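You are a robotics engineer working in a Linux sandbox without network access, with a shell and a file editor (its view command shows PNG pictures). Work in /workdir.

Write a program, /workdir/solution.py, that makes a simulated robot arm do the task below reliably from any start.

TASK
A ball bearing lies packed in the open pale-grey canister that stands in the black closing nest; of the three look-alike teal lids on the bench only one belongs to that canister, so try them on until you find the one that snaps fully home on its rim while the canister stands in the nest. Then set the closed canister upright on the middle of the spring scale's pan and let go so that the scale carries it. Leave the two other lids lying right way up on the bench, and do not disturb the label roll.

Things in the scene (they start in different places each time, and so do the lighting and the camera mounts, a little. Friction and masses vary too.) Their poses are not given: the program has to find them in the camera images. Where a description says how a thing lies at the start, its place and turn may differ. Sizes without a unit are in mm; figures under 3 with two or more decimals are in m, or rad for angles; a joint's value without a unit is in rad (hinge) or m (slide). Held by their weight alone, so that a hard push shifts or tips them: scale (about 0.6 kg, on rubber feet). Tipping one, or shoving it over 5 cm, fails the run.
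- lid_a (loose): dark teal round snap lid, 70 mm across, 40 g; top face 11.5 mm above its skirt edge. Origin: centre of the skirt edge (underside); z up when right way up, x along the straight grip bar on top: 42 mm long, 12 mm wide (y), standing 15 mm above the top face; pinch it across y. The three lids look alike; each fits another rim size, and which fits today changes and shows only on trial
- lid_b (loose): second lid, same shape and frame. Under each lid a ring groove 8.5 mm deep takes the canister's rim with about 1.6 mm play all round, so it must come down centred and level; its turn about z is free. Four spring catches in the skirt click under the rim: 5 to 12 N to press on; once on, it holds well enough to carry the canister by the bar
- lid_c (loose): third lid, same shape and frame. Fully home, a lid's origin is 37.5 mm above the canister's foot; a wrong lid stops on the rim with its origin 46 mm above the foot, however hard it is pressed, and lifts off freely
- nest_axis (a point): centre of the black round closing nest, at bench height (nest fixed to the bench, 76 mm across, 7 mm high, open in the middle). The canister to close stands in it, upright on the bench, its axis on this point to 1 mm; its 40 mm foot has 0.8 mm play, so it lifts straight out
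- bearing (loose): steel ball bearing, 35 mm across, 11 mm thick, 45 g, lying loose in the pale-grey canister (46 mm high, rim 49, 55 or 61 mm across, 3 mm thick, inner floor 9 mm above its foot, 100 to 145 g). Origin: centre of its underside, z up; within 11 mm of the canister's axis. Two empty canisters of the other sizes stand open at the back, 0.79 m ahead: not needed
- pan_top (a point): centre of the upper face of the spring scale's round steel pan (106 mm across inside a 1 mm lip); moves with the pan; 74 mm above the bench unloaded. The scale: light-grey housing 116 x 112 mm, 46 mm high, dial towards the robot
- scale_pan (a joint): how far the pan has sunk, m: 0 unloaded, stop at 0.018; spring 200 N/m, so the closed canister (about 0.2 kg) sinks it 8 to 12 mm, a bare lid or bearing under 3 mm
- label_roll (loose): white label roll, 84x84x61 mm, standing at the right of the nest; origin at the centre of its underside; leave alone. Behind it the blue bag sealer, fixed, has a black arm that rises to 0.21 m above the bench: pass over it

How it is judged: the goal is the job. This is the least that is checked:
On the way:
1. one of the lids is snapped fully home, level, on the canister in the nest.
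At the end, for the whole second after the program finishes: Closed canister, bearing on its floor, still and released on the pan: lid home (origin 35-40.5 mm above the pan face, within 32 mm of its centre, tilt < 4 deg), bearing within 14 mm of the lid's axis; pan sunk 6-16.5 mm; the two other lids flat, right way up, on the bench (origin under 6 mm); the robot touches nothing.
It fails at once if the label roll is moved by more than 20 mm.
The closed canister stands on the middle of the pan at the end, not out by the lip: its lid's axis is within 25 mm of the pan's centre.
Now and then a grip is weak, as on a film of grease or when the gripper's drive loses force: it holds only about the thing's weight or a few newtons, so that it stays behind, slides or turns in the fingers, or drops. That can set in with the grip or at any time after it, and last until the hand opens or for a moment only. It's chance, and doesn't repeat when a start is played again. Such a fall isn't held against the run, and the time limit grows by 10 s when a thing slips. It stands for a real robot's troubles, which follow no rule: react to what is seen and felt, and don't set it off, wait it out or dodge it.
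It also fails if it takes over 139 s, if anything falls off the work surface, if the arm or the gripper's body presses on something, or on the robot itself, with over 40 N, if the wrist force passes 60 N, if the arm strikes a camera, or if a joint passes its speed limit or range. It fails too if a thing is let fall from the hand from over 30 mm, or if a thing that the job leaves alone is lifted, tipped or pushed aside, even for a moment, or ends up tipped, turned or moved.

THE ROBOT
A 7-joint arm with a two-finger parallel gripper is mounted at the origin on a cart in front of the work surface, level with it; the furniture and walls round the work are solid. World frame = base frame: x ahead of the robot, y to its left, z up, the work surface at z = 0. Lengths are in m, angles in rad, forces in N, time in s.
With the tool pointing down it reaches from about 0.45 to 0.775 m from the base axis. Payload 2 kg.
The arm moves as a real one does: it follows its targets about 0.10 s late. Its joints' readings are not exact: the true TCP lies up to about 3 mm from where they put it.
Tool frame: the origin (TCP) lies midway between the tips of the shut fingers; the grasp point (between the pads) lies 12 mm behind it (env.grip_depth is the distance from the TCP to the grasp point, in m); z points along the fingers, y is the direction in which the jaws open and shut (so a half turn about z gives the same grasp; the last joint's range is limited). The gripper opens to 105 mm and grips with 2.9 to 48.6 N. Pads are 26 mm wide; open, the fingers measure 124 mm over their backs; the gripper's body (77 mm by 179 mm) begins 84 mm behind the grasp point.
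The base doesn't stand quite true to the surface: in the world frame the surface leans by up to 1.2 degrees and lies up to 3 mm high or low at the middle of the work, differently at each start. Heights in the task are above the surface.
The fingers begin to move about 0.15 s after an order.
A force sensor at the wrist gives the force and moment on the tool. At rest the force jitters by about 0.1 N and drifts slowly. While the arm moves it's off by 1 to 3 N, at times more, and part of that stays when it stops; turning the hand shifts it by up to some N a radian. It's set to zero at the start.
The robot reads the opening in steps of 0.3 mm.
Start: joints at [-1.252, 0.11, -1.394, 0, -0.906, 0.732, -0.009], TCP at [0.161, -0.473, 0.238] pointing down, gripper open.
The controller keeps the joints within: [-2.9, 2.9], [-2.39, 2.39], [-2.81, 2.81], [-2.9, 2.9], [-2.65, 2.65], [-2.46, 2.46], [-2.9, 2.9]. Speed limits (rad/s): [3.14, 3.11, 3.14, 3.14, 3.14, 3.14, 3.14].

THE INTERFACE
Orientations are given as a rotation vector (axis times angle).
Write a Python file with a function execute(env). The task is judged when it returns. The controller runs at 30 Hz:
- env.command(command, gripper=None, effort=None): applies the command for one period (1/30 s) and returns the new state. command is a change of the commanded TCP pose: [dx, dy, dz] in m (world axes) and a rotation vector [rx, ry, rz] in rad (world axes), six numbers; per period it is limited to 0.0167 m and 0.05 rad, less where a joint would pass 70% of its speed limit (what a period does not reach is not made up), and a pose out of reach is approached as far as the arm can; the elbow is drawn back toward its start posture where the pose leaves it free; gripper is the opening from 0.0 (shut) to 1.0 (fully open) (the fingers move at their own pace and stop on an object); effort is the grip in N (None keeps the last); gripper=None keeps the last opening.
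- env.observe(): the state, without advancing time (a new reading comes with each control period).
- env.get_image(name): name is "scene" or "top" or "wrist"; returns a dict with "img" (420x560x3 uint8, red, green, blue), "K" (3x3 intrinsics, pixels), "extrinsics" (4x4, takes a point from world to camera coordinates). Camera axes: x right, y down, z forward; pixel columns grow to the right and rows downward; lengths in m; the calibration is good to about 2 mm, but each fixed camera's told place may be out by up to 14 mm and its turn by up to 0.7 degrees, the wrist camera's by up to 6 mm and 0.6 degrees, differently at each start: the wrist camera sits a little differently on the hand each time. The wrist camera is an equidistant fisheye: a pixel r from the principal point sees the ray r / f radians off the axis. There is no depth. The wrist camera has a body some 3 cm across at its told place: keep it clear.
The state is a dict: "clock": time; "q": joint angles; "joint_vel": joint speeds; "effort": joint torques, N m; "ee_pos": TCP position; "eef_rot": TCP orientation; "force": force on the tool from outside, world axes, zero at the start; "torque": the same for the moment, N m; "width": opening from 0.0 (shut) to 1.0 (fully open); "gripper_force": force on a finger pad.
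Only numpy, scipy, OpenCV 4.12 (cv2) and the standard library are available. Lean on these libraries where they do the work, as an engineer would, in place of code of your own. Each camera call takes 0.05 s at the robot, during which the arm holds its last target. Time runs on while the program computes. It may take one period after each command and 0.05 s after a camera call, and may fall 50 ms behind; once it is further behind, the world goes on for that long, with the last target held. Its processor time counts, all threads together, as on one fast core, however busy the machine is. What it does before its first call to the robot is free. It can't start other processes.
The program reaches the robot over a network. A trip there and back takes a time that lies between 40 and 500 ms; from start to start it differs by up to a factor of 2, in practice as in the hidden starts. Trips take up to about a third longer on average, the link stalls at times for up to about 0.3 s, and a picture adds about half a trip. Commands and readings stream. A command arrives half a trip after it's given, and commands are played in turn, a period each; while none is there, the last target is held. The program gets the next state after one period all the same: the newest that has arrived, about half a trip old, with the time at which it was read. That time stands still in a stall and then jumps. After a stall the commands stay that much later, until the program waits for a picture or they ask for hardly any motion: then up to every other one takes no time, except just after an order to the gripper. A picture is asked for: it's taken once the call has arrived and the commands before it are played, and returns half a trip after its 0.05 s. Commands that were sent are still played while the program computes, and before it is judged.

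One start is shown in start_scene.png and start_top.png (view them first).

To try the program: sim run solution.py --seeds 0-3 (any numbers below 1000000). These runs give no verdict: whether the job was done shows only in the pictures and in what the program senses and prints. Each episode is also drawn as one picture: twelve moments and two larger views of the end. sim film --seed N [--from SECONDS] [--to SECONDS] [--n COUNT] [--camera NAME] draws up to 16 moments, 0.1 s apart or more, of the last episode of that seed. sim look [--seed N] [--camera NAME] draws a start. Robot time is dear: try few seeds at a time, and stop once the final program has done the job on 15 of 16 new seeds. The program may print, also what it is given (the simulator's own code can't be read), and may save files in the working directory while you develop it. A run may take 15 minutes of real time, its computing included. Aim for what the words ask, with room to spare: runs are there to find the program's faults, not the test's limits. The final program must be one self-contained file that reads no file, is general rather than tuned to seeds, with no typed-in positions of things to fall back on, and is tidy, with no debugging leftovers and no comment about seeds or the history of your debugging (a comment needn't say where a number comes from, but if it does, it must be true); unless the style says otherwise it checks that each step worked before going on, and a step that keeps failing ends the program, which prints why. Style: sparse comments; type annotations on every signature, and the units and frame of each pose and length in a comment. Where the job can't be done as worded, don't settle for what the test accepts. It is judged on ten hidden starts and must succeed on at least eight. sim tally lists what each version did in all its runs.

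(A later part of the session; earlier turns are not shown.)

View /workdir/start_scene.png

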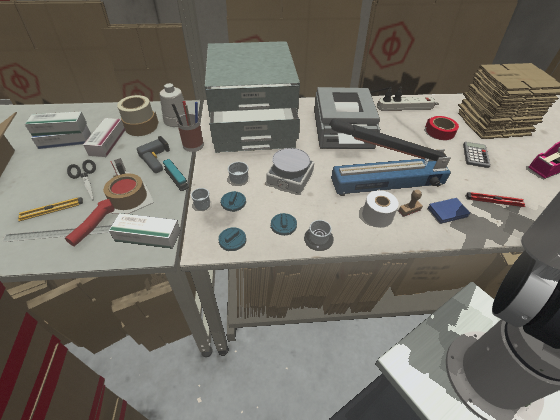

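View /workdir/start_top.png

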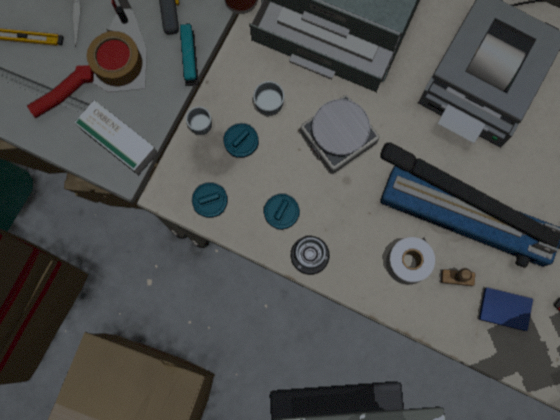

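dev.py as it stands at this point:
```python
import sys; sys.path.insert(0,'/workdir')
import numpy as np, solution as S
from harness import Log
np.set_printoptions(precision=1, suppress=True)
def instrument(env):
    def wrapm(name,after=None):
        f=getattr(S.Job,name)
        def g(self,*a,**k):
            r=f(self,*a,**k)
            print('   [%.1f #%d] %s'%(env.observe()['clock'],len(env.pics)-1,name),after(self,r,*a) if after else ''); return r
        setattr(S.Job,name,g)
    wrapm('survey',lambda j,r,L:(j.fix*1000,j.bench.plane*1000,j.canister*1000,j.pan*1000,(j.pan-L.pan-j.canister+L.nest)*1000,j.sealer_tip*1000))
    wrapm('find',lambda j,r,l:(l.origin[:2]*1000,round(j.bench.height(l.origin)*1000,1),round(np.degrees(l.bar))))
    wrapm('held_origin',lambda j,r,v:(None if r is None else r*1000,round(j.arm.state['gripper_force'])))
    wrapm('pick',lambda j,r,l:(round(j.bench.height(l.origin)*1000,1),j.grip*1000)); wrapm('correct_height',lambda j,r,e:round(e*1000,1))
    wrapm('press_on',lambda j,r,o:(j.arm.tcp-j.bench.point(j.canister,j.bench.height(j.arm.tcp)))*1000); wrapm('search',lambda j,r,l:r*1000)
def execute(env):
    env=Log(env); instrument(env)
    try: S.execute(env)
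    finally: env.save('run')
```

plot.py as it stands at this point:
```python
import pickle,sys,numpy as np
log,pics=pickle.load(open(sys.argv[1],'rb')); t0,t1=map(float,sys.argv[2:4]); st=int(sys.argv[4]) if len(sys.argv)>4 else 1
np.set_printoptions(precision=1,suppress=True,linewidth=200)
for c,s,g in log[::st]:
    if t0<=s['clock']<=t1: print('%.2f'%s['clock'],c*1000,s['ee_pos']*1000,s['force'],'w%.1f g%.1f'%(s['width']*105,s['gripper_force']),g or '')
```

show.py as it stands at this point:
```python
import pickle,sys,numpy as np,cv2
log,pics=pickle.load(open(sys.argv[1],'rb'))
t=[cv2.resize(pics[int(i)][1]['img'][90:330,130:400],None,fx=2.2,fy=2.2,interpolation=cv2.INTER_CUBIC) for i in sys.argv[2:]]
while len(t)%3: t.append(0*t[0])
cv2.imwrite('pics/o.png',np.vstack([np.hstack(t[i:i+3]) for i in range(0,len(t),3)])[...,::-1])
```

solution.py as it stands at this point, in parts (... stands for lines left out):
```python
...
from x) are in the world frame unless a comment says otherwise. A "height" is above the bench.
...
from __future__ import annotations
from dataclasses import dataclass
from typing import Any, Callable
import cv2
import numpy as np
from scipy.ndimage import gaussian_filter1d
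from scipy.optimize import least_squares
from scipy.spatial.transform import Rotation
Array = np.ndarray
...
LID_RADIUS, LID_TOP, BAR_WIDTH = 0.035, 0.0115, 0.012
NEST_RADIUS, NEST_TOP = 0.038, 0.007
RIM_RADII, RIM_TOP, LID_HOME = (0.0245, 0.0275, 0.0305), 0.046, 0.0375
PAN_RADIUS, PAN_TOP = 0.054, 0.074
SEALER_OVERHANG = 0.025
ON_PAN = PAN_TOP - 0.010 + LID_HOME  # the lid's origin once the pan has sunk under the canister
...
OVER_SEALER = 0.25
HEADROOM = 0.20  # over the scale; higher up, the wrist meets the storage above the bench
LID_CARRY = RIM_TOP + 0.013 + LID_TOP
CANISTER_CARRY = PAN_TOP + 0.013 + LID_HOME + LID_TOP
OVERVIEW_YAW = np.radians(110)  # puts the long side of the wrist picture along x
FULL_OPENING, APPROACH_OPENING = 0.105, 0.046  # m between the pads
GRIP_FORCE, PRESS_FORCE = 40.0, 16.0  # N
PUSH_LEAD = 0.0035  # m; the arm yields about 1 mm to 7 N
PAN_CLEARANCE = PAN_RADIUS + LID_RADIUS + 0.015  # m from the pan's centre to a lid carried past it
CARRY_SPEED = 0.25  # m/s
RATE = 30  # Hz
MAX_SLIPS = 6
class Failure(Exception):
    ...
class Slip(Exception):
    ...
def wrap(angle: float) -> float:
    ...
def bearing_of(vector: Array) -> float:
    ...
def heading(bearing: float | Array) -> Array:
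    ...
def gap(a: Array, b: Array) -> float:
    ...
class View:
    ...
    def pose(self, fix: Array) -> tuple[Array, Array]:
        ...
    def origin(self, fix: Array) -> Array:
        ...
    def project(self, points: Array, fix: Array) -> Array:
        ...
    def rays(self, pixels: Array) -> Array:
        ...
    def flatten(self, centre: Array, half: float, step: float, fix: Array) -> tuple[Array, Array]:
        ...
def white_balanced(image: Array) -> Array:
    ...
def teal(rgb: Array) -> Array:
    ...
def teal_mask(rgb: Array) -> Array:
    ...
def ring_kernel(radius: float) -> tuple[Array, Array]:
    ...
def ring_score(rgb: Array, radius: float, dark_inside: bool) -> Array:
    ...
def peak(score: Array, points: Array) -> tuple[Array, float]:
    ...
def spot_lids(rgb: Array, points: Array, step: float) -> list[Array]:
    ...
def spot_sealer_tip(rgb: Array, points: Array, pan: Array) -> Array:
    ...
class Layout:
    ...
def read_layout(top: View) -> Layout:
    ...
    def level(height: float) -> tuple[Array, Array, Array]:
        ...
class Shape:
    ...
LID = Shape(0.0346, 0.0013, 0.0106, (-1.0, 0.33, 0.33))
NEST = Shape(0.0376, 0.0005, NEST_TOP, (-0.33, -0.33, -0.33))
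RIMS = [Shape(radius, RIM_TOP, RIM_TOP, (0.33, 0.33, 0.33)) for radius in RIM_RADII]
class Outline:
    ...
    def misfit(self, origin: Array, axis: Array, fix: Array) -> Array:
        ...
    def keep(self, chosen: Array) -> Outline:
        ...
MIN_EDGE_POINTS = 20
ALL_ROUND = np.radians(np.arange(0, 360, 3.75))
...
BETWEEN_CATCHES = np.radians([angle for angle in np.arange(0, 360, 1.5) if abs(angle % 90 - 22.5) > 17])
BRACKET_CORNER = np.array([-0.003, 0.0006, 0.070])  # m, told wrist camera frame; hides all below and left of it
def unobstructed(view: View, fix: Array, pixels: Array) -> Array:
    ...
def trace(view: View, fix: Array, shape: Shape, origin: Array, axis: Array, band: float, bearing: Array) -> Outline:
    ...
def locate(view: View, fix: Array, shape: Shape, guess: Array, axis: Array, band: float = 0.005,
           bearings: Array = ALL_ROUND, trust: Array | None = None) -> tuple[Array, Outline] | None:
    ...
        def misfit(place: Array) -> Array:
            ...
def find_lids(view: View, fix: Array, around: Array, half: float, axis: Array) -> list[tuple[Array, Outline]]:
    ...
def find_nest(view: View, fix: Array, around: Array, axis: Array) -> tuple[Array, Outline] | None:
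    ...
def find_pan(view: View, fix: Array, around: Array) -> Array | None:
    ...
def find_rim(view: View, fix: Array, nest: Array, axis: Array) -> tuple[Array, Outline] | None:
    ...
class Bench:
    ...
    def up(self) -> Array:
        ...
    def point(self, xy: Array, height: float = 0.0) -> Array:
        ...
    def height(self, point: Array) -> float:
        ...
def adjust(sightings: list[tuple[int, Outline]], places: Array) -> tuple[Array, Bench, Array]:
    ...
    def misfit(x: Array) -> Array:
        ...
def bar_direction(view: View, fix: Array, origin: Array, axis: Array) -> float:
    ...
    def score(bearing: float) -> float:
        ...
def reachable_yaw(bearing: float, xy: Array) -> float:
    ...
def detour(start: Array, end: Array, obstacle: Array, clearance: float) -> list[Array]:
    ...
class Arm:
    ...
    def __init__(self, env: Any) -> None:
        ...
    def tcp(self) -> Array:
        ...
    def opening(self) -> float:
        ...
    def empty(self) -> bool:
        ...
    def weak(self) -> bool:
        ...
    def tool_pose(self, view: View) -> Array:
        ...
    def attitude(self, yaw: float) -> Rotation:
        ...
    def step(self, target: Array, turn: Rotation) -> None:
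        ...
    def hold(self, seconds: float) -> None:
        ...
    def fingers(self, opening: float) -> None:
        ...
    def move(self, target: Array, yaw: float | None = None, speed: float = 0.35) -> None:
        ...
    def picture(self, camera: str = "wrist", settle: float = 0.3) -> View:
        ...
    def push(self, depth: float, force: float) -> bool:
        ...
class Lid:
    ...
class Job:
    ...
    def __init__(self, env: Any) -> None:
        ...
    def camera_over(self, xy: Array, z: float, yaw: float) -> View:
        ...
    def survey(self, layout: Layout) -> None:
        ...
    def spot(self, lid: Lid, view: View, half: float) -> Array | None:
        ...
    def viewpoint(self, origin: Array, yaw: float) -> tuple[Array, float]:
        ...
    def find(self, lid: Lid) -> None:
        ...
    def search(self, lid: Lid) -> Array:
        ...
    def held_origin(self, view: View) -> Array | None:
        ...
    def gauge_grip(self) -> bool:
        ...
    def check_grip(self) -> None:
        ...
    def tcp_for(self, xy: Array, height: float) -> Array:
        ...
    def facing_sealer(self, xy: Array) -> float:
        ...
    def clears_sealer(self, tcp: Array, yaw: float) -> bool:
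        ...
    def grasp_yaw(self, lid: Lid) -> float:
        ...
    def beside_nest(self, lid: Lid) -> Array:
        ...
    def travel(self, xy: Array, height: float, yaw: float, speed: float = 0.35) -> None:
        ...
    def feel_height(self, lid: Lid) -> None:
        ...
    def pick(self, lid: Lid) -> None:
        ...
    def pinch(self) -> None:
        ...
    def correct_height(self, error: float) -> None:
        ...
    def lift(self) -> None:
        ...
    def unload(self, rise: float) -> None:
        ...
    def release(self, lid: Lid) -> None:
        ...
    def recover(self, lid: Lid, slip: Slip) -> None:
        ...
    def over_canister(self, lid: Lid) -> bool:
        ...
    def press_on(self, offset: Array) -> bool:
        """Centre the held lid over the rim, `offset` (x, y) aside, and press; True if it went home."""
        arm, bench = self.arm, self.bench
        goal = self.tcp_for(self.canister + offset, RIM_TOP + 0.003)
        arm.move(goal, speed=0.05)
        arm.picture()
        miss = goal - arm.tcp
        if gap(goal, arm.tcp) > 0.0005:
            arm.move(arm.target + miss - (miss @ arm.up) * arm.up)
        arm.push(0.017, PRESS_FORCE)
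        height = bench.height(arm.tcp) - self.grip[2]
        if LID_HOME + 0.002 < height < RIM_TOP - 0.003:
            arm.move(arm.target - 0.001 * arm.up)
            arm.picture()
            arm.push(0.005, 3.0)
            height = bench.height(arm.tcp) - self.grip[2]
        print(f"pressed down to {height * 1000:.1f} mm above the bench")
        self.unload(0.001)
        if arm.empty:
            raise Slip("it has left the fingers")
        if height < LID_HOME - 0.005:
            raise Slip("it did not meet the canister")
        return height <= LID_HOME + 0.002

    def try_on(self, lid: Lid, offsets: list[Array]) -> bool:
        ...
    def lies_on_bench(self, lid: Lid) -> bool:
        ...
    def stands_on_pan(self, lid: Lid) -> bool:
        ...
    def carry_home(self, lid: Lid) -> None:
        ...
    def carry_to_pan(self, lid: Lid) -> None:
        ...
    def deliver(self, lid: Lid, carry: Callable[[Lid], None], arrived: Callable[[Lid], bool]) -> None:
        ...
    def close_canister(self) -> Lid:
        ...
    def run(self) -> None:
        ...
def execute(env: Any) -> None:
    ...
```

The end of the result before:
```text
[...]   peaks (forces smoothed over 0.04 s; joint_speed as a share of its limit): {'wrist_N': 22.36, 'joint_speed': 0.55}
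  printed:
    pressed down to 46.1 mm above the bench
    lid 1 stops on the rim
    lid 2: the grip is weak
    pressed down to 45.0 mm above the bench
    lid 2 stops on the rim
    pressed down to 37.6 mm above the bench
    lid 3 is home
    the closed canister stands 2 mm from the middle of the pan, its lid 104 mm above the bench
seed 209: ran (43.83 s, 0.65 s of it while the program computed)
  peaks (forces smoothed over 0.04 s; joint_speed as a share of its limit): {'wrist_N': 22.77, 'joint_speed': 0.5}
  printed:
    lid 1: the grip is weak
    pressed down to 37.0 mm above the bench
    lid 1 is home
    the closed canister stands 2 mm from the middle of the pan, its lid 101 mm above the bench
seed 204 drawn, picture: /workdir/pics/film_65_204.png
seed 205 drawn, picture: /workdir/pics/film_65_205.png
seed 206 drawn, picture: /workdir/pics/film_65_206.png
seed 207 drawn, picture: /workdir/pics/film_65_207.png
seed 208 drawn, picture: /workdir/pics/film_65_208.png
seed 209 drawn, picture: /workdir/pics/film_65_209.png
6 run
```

```bash
cd /workdir; sim film --seed 206 --from 52 --to 62 --n 12 --camera wrist; sim run dev.py --seeds 206 | tee /tmp/o.txt | tail -16; f=$(grep -o 'd/run.*pkl' /tmp/o.txt); t=$(grep press_on /tmp/o.txt | tail -1 | sed 's/.*\[\([0-9.]*\) #.*/\1/'); python3 plot.py $f $(python3 -c "print($t-3,$t+0.5)") 3
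```

```text
picture: /workdir/pics/part_3_206.png
       [42.2 #18] find (array([548.5, 200. ]), 0.5, 140)
       [43.9 #19] find (array([666.9, 144.4]), 0.9, 170)
       [47.0 #20] pick (0.0, array([-0.1, -0. , 13.2]))
       [48.5 #21] held_origin (array([-0.3,  0. , 12.9]), 40)
       [50.8 #22] held_origin (array([-0.4,  0.1, 12.5]), 40)
       [52.2 #23] held_origin (array([-0.3,  0. , 12.9]), 40)
    pressed down to 36.8 mm above the bench
       [56.9 #24] press_on [ 0.4 -0.3  0. ]
    lid 2 is home
       [58.4 #25] held_origin (array([-0.2,  0. , 13.1]), 40)
       [62.1 #26] held_origin (array([-0.4,  0.1, 12.2]), 40)
       [65.7 #27] find (array([672.7, -39.4]), 102.4, 20)
    the closed canister stands 1 mm from the middle of the pan, its lid 102 mm above the bench
    saved d/run_1799221101358.pkl
seed 206 drawn, picture: /workdir/pics/film_66_206.png
1 run
53.93 [498.1  -0.   55.3] [498.1  -0.1  58.2] [ 0.5 -0.2 -0.3] w11.8 g40.0 
54.03 [498.1  -0.   54.5] [498.1  -0.1  58.2] [ 0.4 -0.2 -0.3] w11.8 g40.0 
54.13 [498.1  -0.   54.4] [498.2  -0.1  58. ] [ 0.3 -0.1 -0.2] w11.8 g40.0 
54.24 [498.1  -0.   54. ] [498.7  -0.2  57.5] [ 0.7 -0.  -0.3] w11.8 g40.0 
54.33 [498.1  -0.   53.5] [498.4  -0.2  56.5] [ 0.3  0.7 -0.3] w11.8 g40.0 
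54.43 [498.1  -0.   52.7] [498.1  -0.1  55.6] [ 0.3  0.7 -0.6] w11.8 g40.0 
54.53 [498.1  -0.   51.9] [498.1  -0.1  55. ] [ 0.5  0.3 -0.2] w11.8 g40.0 
54.63 [498.1  -0.   51.3] [498.2  -0.1  54.9] [ 0.6  0.3 -0. ] w11.8 g40.0 
54.73 [498.2  -0.   51. ] [498.3  -0.1  54.5] [ 0.5  0.5 -0.2] w11.8 g40.0 
54.83 [498.2  -0.   50.4] [498.2  -0.1  53.8] [ 0.5  0.2 -0.1] w11.8 g40.0 
54.93 [498.2  -0.   49.6] [498.2  -0.1  53. ] [ 0.1  0.1 -0. ] w11.8 g40.0 
55.03 [498.2  -0.   48.8] [498.1  -0.1  52.2] [0.1 0.  0.2] w11.8 g40.0 
55.14 [498.2  -0.   48.2] [498.1  -0.1  51.8] [0.2 0.7 0.9] w11.8 g40.0 
55.24 [498.2  -0.   48.1] [498.1  -0.1  51.6] [-0.2  0.8  2.3] w11.8 g40.0 
55.34 [498.2  -0.   47.6] [498.2  -0.1  51.1] [-1.   0.4  4.8] w11.8 g40.0 
55.43 [498.2  -0.   47. ] [498.4  -0.1  50.5] [-1.   0.4  6.2] w11.8 g40.0 
55.53 [498.2  -0.   46.4] [498.6  -0.1  49.8] [-0.8  0.9  6.3] w11.8 g40.0 
55.63 [498.2  -0.   45.6] [498.5  -0.2  48.8] [ 0.3 -0.1 -0.1] w11.8 g40.0 
55.73 [498.2  -0.   44.8] [498.2  -0.1  48.2] [ 0.2 -0.1  0.4] w11.8 g40.0 
55.83 [498.2  -0.   44.3] [498.1  -0.1  47.9] [0.1 0.4 0.5] w11.8 g40.0 
55.93 [498.2  -0.   43.9] [498.2  -0.1  47.3] [-0.4  0.6  0.7] w11.8 g40.0 
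56.03 [498.2  -0.   43.4] [498.2  -0.2  46.6] [-0.1  1.1 -0.5] w11.8 g40.0 
56.13 [498.2  -0.   42.6] [498.1  -0.2  45.7] [ 0.7  0.6 -0.2] w11.8 g40.0 
56.23 [498.2  -0.   42. ] [498.2  -0.2  45.5] [-1.   0.4  7.3] w11.8 g40.0 
56.33 [498.2  -0.   41.9] [498.2  -0.2  45.5] [-1.3  0.5  7.6] w11.8 g40.0 
56.43 [498.2  -0.   41.8] [498.3  -0.2  45.5] [-2.4  0.4 14.6] w11.8 g40.0 
56.52 [498.2  -0.   41.7] [498.3  -0.2  45.5] [-2.9  0.3 18.1] w11.8 g40.0 
56.64 [498.2  -0.   42.7] [498.4  -0.2  45.5] [-4.4  0.4 24.7] w11.8 g40.0 
56.74 [498.2  -0.   44.9] [498.4  -0.2  45.5] [-4.3  0.4 24.7] w11.8 g40.0 
56.83 [498.2  -0.   46.3] [498.4  -0.2  45.5] [-5.3  0.4 25. ] w11.8 g40.0 
56.92 [498.2  -0.   46.5] [498.4  -0.2  45.5] [-5.3  0.3 25. ] w11.8 g40.0 
57.03 [498.2  -0.   47.1] [498.4  -0.2  45.5] [-5.3  0.3 25.1] w11.8 g40.0 
57.14 [498.2  -0.   49.3] [498.4  -0.2  45.5] [-5.4  0.4 25. ] w11.8 g40.0 
57.23 [498.1  -0.   52.9] [498.4  -0.2  45.5] [-5.3  0.4 25.1] w11.8 g40.0 
57.33 [498.1  -0.   56.6] [498.4  -0.2  45.5] [-5.3  0.4 25.1] w11.8 g40.0
```

```bash
cd /workdir; python3 - <<'E'
s=open('solution.py').read()
def rep(a,b):
    global s
    assert s.count(a)==1,(s.count(a),a)
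    s=s.replace(a,b)
rep("if LID_HOME + 0.002 < height < RIM_TOP - 0.003:\n","if LID_HOME + 0.001 < height < RIM_TOP - 0.003:  # in the groove but maybe not clicked: press harder\n")
rep("return height <= LID_HOME + 0.002","return height < HOME_LIMIT")
rep("ON_PAN = ","HOME_LIMIT = 0.041  # between home and on the rim, allowing for a lid that has slid a little either way\nON_PAN = ")
open('solution.py','w').write(s)
E
python3 -m pyflakes solution.py; awk 'length>120' solution.py; sim run solution.py --seeds 300-303 | grep -v drawn;  sim run solution.py --seeds 304-307 | grep -v drawn
```

```text
seed 300: ran (69.55 s, 0.42 s of it while the program computed)
  peaks (forces smoothed over 0.04 s; joint_speed as a share of its limit): {'wrist_N': 25.79, 'joint_speed': 0.51}
  printed:
    pressed down to 46.2 mm above the bench
    lid 1 stops on the rim
    pressed down to 37.4 mm above the bench
    lid 2 is home
    the closed canister stands 1 mm from the middle of the pan, its lid 104 mm above the bench
seed 301: ran (43.67 s, 0.55 s of it while the program computed)
  peaks (forces smoothed over 0.04 s; joint_speed as a share of its limit): {'wrist_N': 23.99, 'joint_speed': 0.5}
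  printed:
    pressed down to 37.0 mm above the bench
    lid 1 is home
    the closed canister stands 2 mm from the middle of the pan, its lid 102 mm above the bench
seed 302: ran (60.8 s, 0.58 s of it while the program computed)
  peaks (forces smoothed over 0.04 s; joint_speed as a share of its limit): {'wrist_N': 25.23, 'joint_speed': 0.49}
  printed:
    pressed down to 45.6 mm above the bench
    lid 1 stops on the rim
    lid 2: the grip is weak
    pressed down to 37.2 mm above the bench
    lid 2 is home
    the closed canister stands 1 mm from the middle of the pan, its lid 103 mm above the bench
seed 303: ran (85.38 s, 1.12 s of it while the program computed)
  peaks (forces smoothed over 0.04 s; joint_speed as a share of its limit): {'wrist_N': 25.32, 'joint_speed': 0.51}
  printed:
    pressed down to 45.8 mm above the bench
    lid 1 stops on the rim
    pressed down to 45.7 mm above the bench
    lid 2 stops on the rim
    pressed down to 37.5 mm above the bench
    lid 3 is home
    the closed canister stands 1 mm from the middle of the pan, its lid 103 mm above the bench
4 run
seed 304: ran (45.01 s, 0.61 s of it while the program computed)
  peaks (forces smoothed over 0.04 s; joint_speed as a share of its limit): {'wrist_N': 25.89, 'joint_speed': 0.5}
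  printed:
    pressed down to 37.5 mm above the bench
    lid 1 is home
    the closed canister stands 1 mm from the middle of the pan, its lid 101 mm above the bench
seed 305: ran (72.25 s, 0.73 s of it while the program computed)
  peaks (forces smoothed over 0.04 s; joint_speed as a share of its limit): {'wrist_N': 27.28, 'joint_speed': 0.5}
  printed:
    pressed down to 45.4 mm above the bench
    lid 1 stops on the rim
    pressed down to 37.5 mm above the bench
    lid 2 is home
    the closed canister stands 3 mm from the middle of the pan, its lid 104 mm above the bench
seed 306: ran (44.59 s, 0.53 s of it while the program computed)
  peaks (forces smoothed over 0.04 s; joint_speed as a share of its limit): {'wrist_N': 23.55, 'joint_speed': 0.51}
  printed:
    pressed down to 37.3 mm above the bench
    lid 1 is home
    the closed canister stands 3 mm from the middle of the pan, its lid 101 mm above the bench
seed 307: ran (40.28 s, 0.53 s of it while the program computed)
  peaks (forces smoothed over 0.04 s; joint_speed as a share of its limit): {'wrist_N': 25.94, 'joint_speed': 0.51}
  printed:
    pressed down to 36.6 mm above the bench
    lid 1 is home
    the closed canister stands 2 mm from the middle of the pan, its lid 100 mm above the bench
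4 run
```

```bash
cd /workdir; sim run solution.py --seeds 308-311 | grep -v drawn;  sim run solution.py --seeds 312-315 | grep -v drawn
```

```text
seed 308: ran (96.56 s, 0.97 s of it while the program computed)
  peaks (forces smoothed over 0.04 s; joint_speed as a share of its limit): {'wrist_N': 28.61, 'joint_speed': 0.51}
  printed:
    pressed down to 45.3 mm above the bench
    lid 1 stops on the rim
    pressed down to 45.1 mm above the bench
    lid 2 stops on the rim
    pressed down to 36.6 mm above the bench
    lid 3 is home
    the closed canister stands 0 mm from the middle of the pan, its lid 104 mm above the bench
seed 309: ran (41.83 s, 0.62 s of it while the program computed)
  peaks (forces smoothed over 0.04 s; joint_speed as a share of its limit): {'wrist_N': 26.68, 'joint_speed': 0.5}
  printed:
    pressed down to 37.2 mm above the bench
    lid 1 is home
    the closed canister stands 2 mm from the middle of the pan, its lid 102 mm above the bench
seed 310: ran (84.25 s, 0.92 s of it while the program computed)
  peaks (forces smoothed over 0.04 s; joint_speed as a share of its limit): {'wrist_N': 22.05, 'joint_speed': 0.5}
  printed:
    pressed down to 45.8 mm above the bench
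    lid 1 stops on the rim
    pressed down to 45.2 mm above the bench
    lid 2 stops on the rim
    pressed down to 36.9 mm above the bench
    lid 3 is home
    the closed canister stands 3 mm from the middle of the pan, its lid 103 mm above the bench
seed 311: ran (44.04 s, 0.61 s of it while the program computed)
  peaks (forces smoothed over 0.04 s; joint_speed as a share of its limit): {'wrist_N': 25.67, 'joint_speed': 0.5}
  printed:
    pressed down to 36.7 mm above the bench
    lid 1 is home
    the closed canister stands 1 mm from the middle of the pan, its lid 101 mm above the bench
4 run
seed 312: ran (64.78 s, 0.69 s of it while the program computed)
  peaks (forces smoothed over 0.04 s; joint_speed as a share of its limit): {'wrist_N': 25.42, 'joint_speed': 0.51}
  printed:
    pressed down to 46.0 mm above the bench
    lid 1 stops on the rim
    pressed down to 38.3 mm above the bench
    lid 2 is home
    the closed canister stands 2 mm from the middle of the pan, its lid 104 mm above the bench
seed 313: ran (46.83 s, 0.54 s of it while the program computed)
  peaks (forces smoothed over 0.04 s; joint_speed as a share of its limit): {'wrist_N': 26.38, 'joint_speed': 0.5}
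  printed:
    pressed down to 37.2 mm above the bench
    lid 1 is home
    the closed canister stands 1 mm from the middle of the pan, its lid 103 mm above the bench
seed 314: ran (41.53 s, 0.52 s of it while the program computed)
  peaks (forces smoothed over 0.04 s; joint_speed as a share of its limit): {'wrist_N': 23.51, 'joint_speed': 0.5}
  printed:
    pressed down to 37.3 mm above the bench
    lid 1 is home
    the closed canister stands 1 mm from the middle of the pan, its lid 104 mm above the bench
seed 315: ran (85.31 s, 0.82 s of it while the program computed)
  peaks (forces smoothed over 0.04 s; joint_speed as a share of its limit): {'wrist_N': 23.38, 'joint_speed': 0.5}
  printed:
    pressed down to 45.9 mm above the bench
    lid 1 stops on the rim
    pressed down to 45.5 mm above the bench
    lid 2 stops on the rim
    pressed down to 37.5 mm above the bench
    lid 3 is home
    the closed canister stands 2 mm from the middle of the pan, its lid 104 mm above the bench
4 run
```

```bash
cd /workdir; python3 - <<'E'
import glob,cv2,numpy as np
t=[]
for s in range(300,316):
    im=cv2.imread(glob.glob('pics/film_*_%d.png'%s)[0])
    a=im[675:1125,0:600]; z=lambda x:cv2.resize(x,(300,225),interpolation=cv2.INTER_CUBIC)
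    c=np.hstack([cv2.resize(a,(400,300),interpolation=cv2.INTER_AREA),np.vstack([cv2.resize(im[70:160,90:240],(250,150)),cv2.resize(im[520:610,990:1140],(250,150))])])
    cv2.putText(c,str(s),(5,290),0,.8,(0,255,255),2); t.append(c)
cv2.imwrite('pics/o.png',np.vstack([np.hstack(t[i:i+4]) for i in range(0,16,4)]))
E
sim tally solution.py; grep -n -i -E "seed|open\(|debug" solution.py; wc -l solution.py
```

View /workdir/pics/o.png

```text
version 1, p0.py: 6 runs, on seeds 0-5; peak wrist force 0 N, highest fall 0 mm, largest shift of a thing to be left alone 0 mm
version 2, p1.py: 1 runs, on seeds 0; peak wrist force 2 N, highest fall 0 mm, largest shift of a thing to be left alone 0 mm
version 3, p2.py: 3 runs, on seeds 0-2; peak wrist force 2 N, highest fall 0 mm, largest shift of a thing to be left alone 0 mm
version 4, p3.py: 2 runs, on seeds 0-1; peak wrist force 30 N, highest fall 0 mm, largest shift of a thing to be left alone 34 mm
version 5, dev.py: 3 runs, on seeds 2-4; peak wrist force 61 N, highest fall 0 mm, largest shift of a thing to be left alone 179 mm
version 6, dev.py: 12 runs, on seeds 3-11,206; peak wrist force 31 N, highest fall 0 mm, largest shift of a thing to be left alone 225 mm
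version 7, p4.py: 20 runs, on seeds 100-119; peak wrist force 0 N, highest fall 0 mm, largest shift of a thing to be left alone 0 mm
version 8, inj.py: 2 runs, on seeds 6,11; peak wrist force 30 N, highest fall 71 mm, largest shift of a thing to be left alone 208 mm
version 9, inj.py: 6 runs, on seeds 6,10-11; peak wrist force 30 N, highest fall 62 mm, largest shift of a thing to be left alone 222 mm
version 10, bias.py: 1 runs, on seeds 11; peak wrist force 30 N, highest fall 0 mm, largest shift of a thing to be left alone 209 mm
version 11, solution.py: 10 runs, on seeds 200-209; peak wrist force 32 N, highest fall 0 mm, largest shift of a thing to be left alone 251 mm
version 12, solution.py as it stands: 16 runs, on seeds 300-315; peak wrist force 29 N, highest fall 0 mm, largest shift of a thing to be left alone 229 mm
955 solution.py
```

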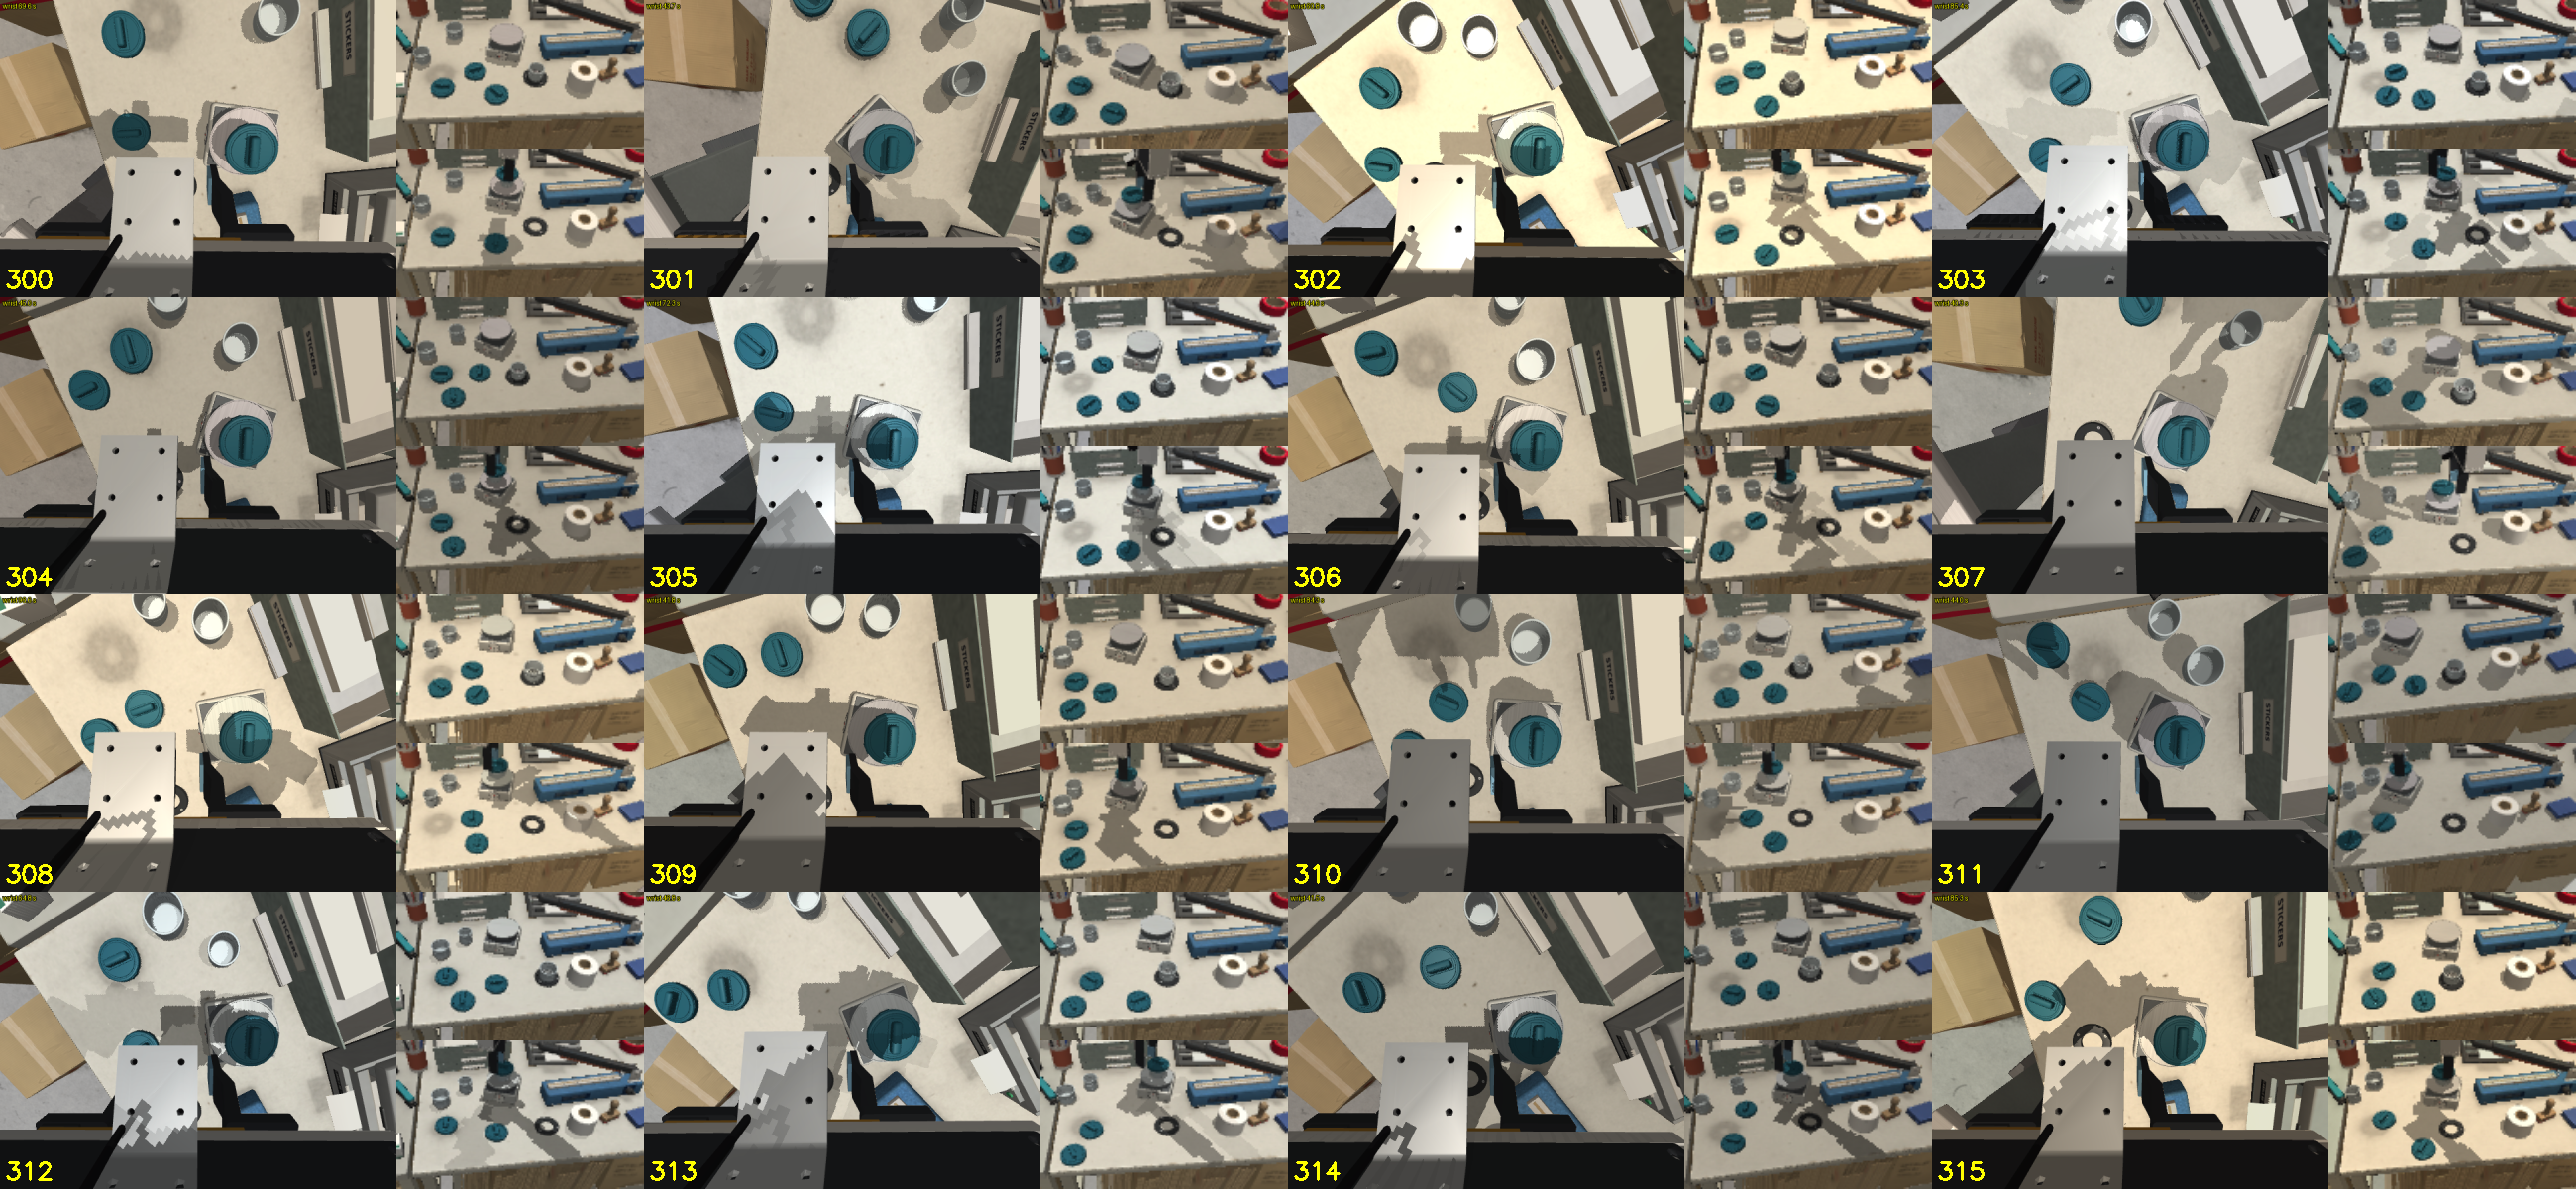

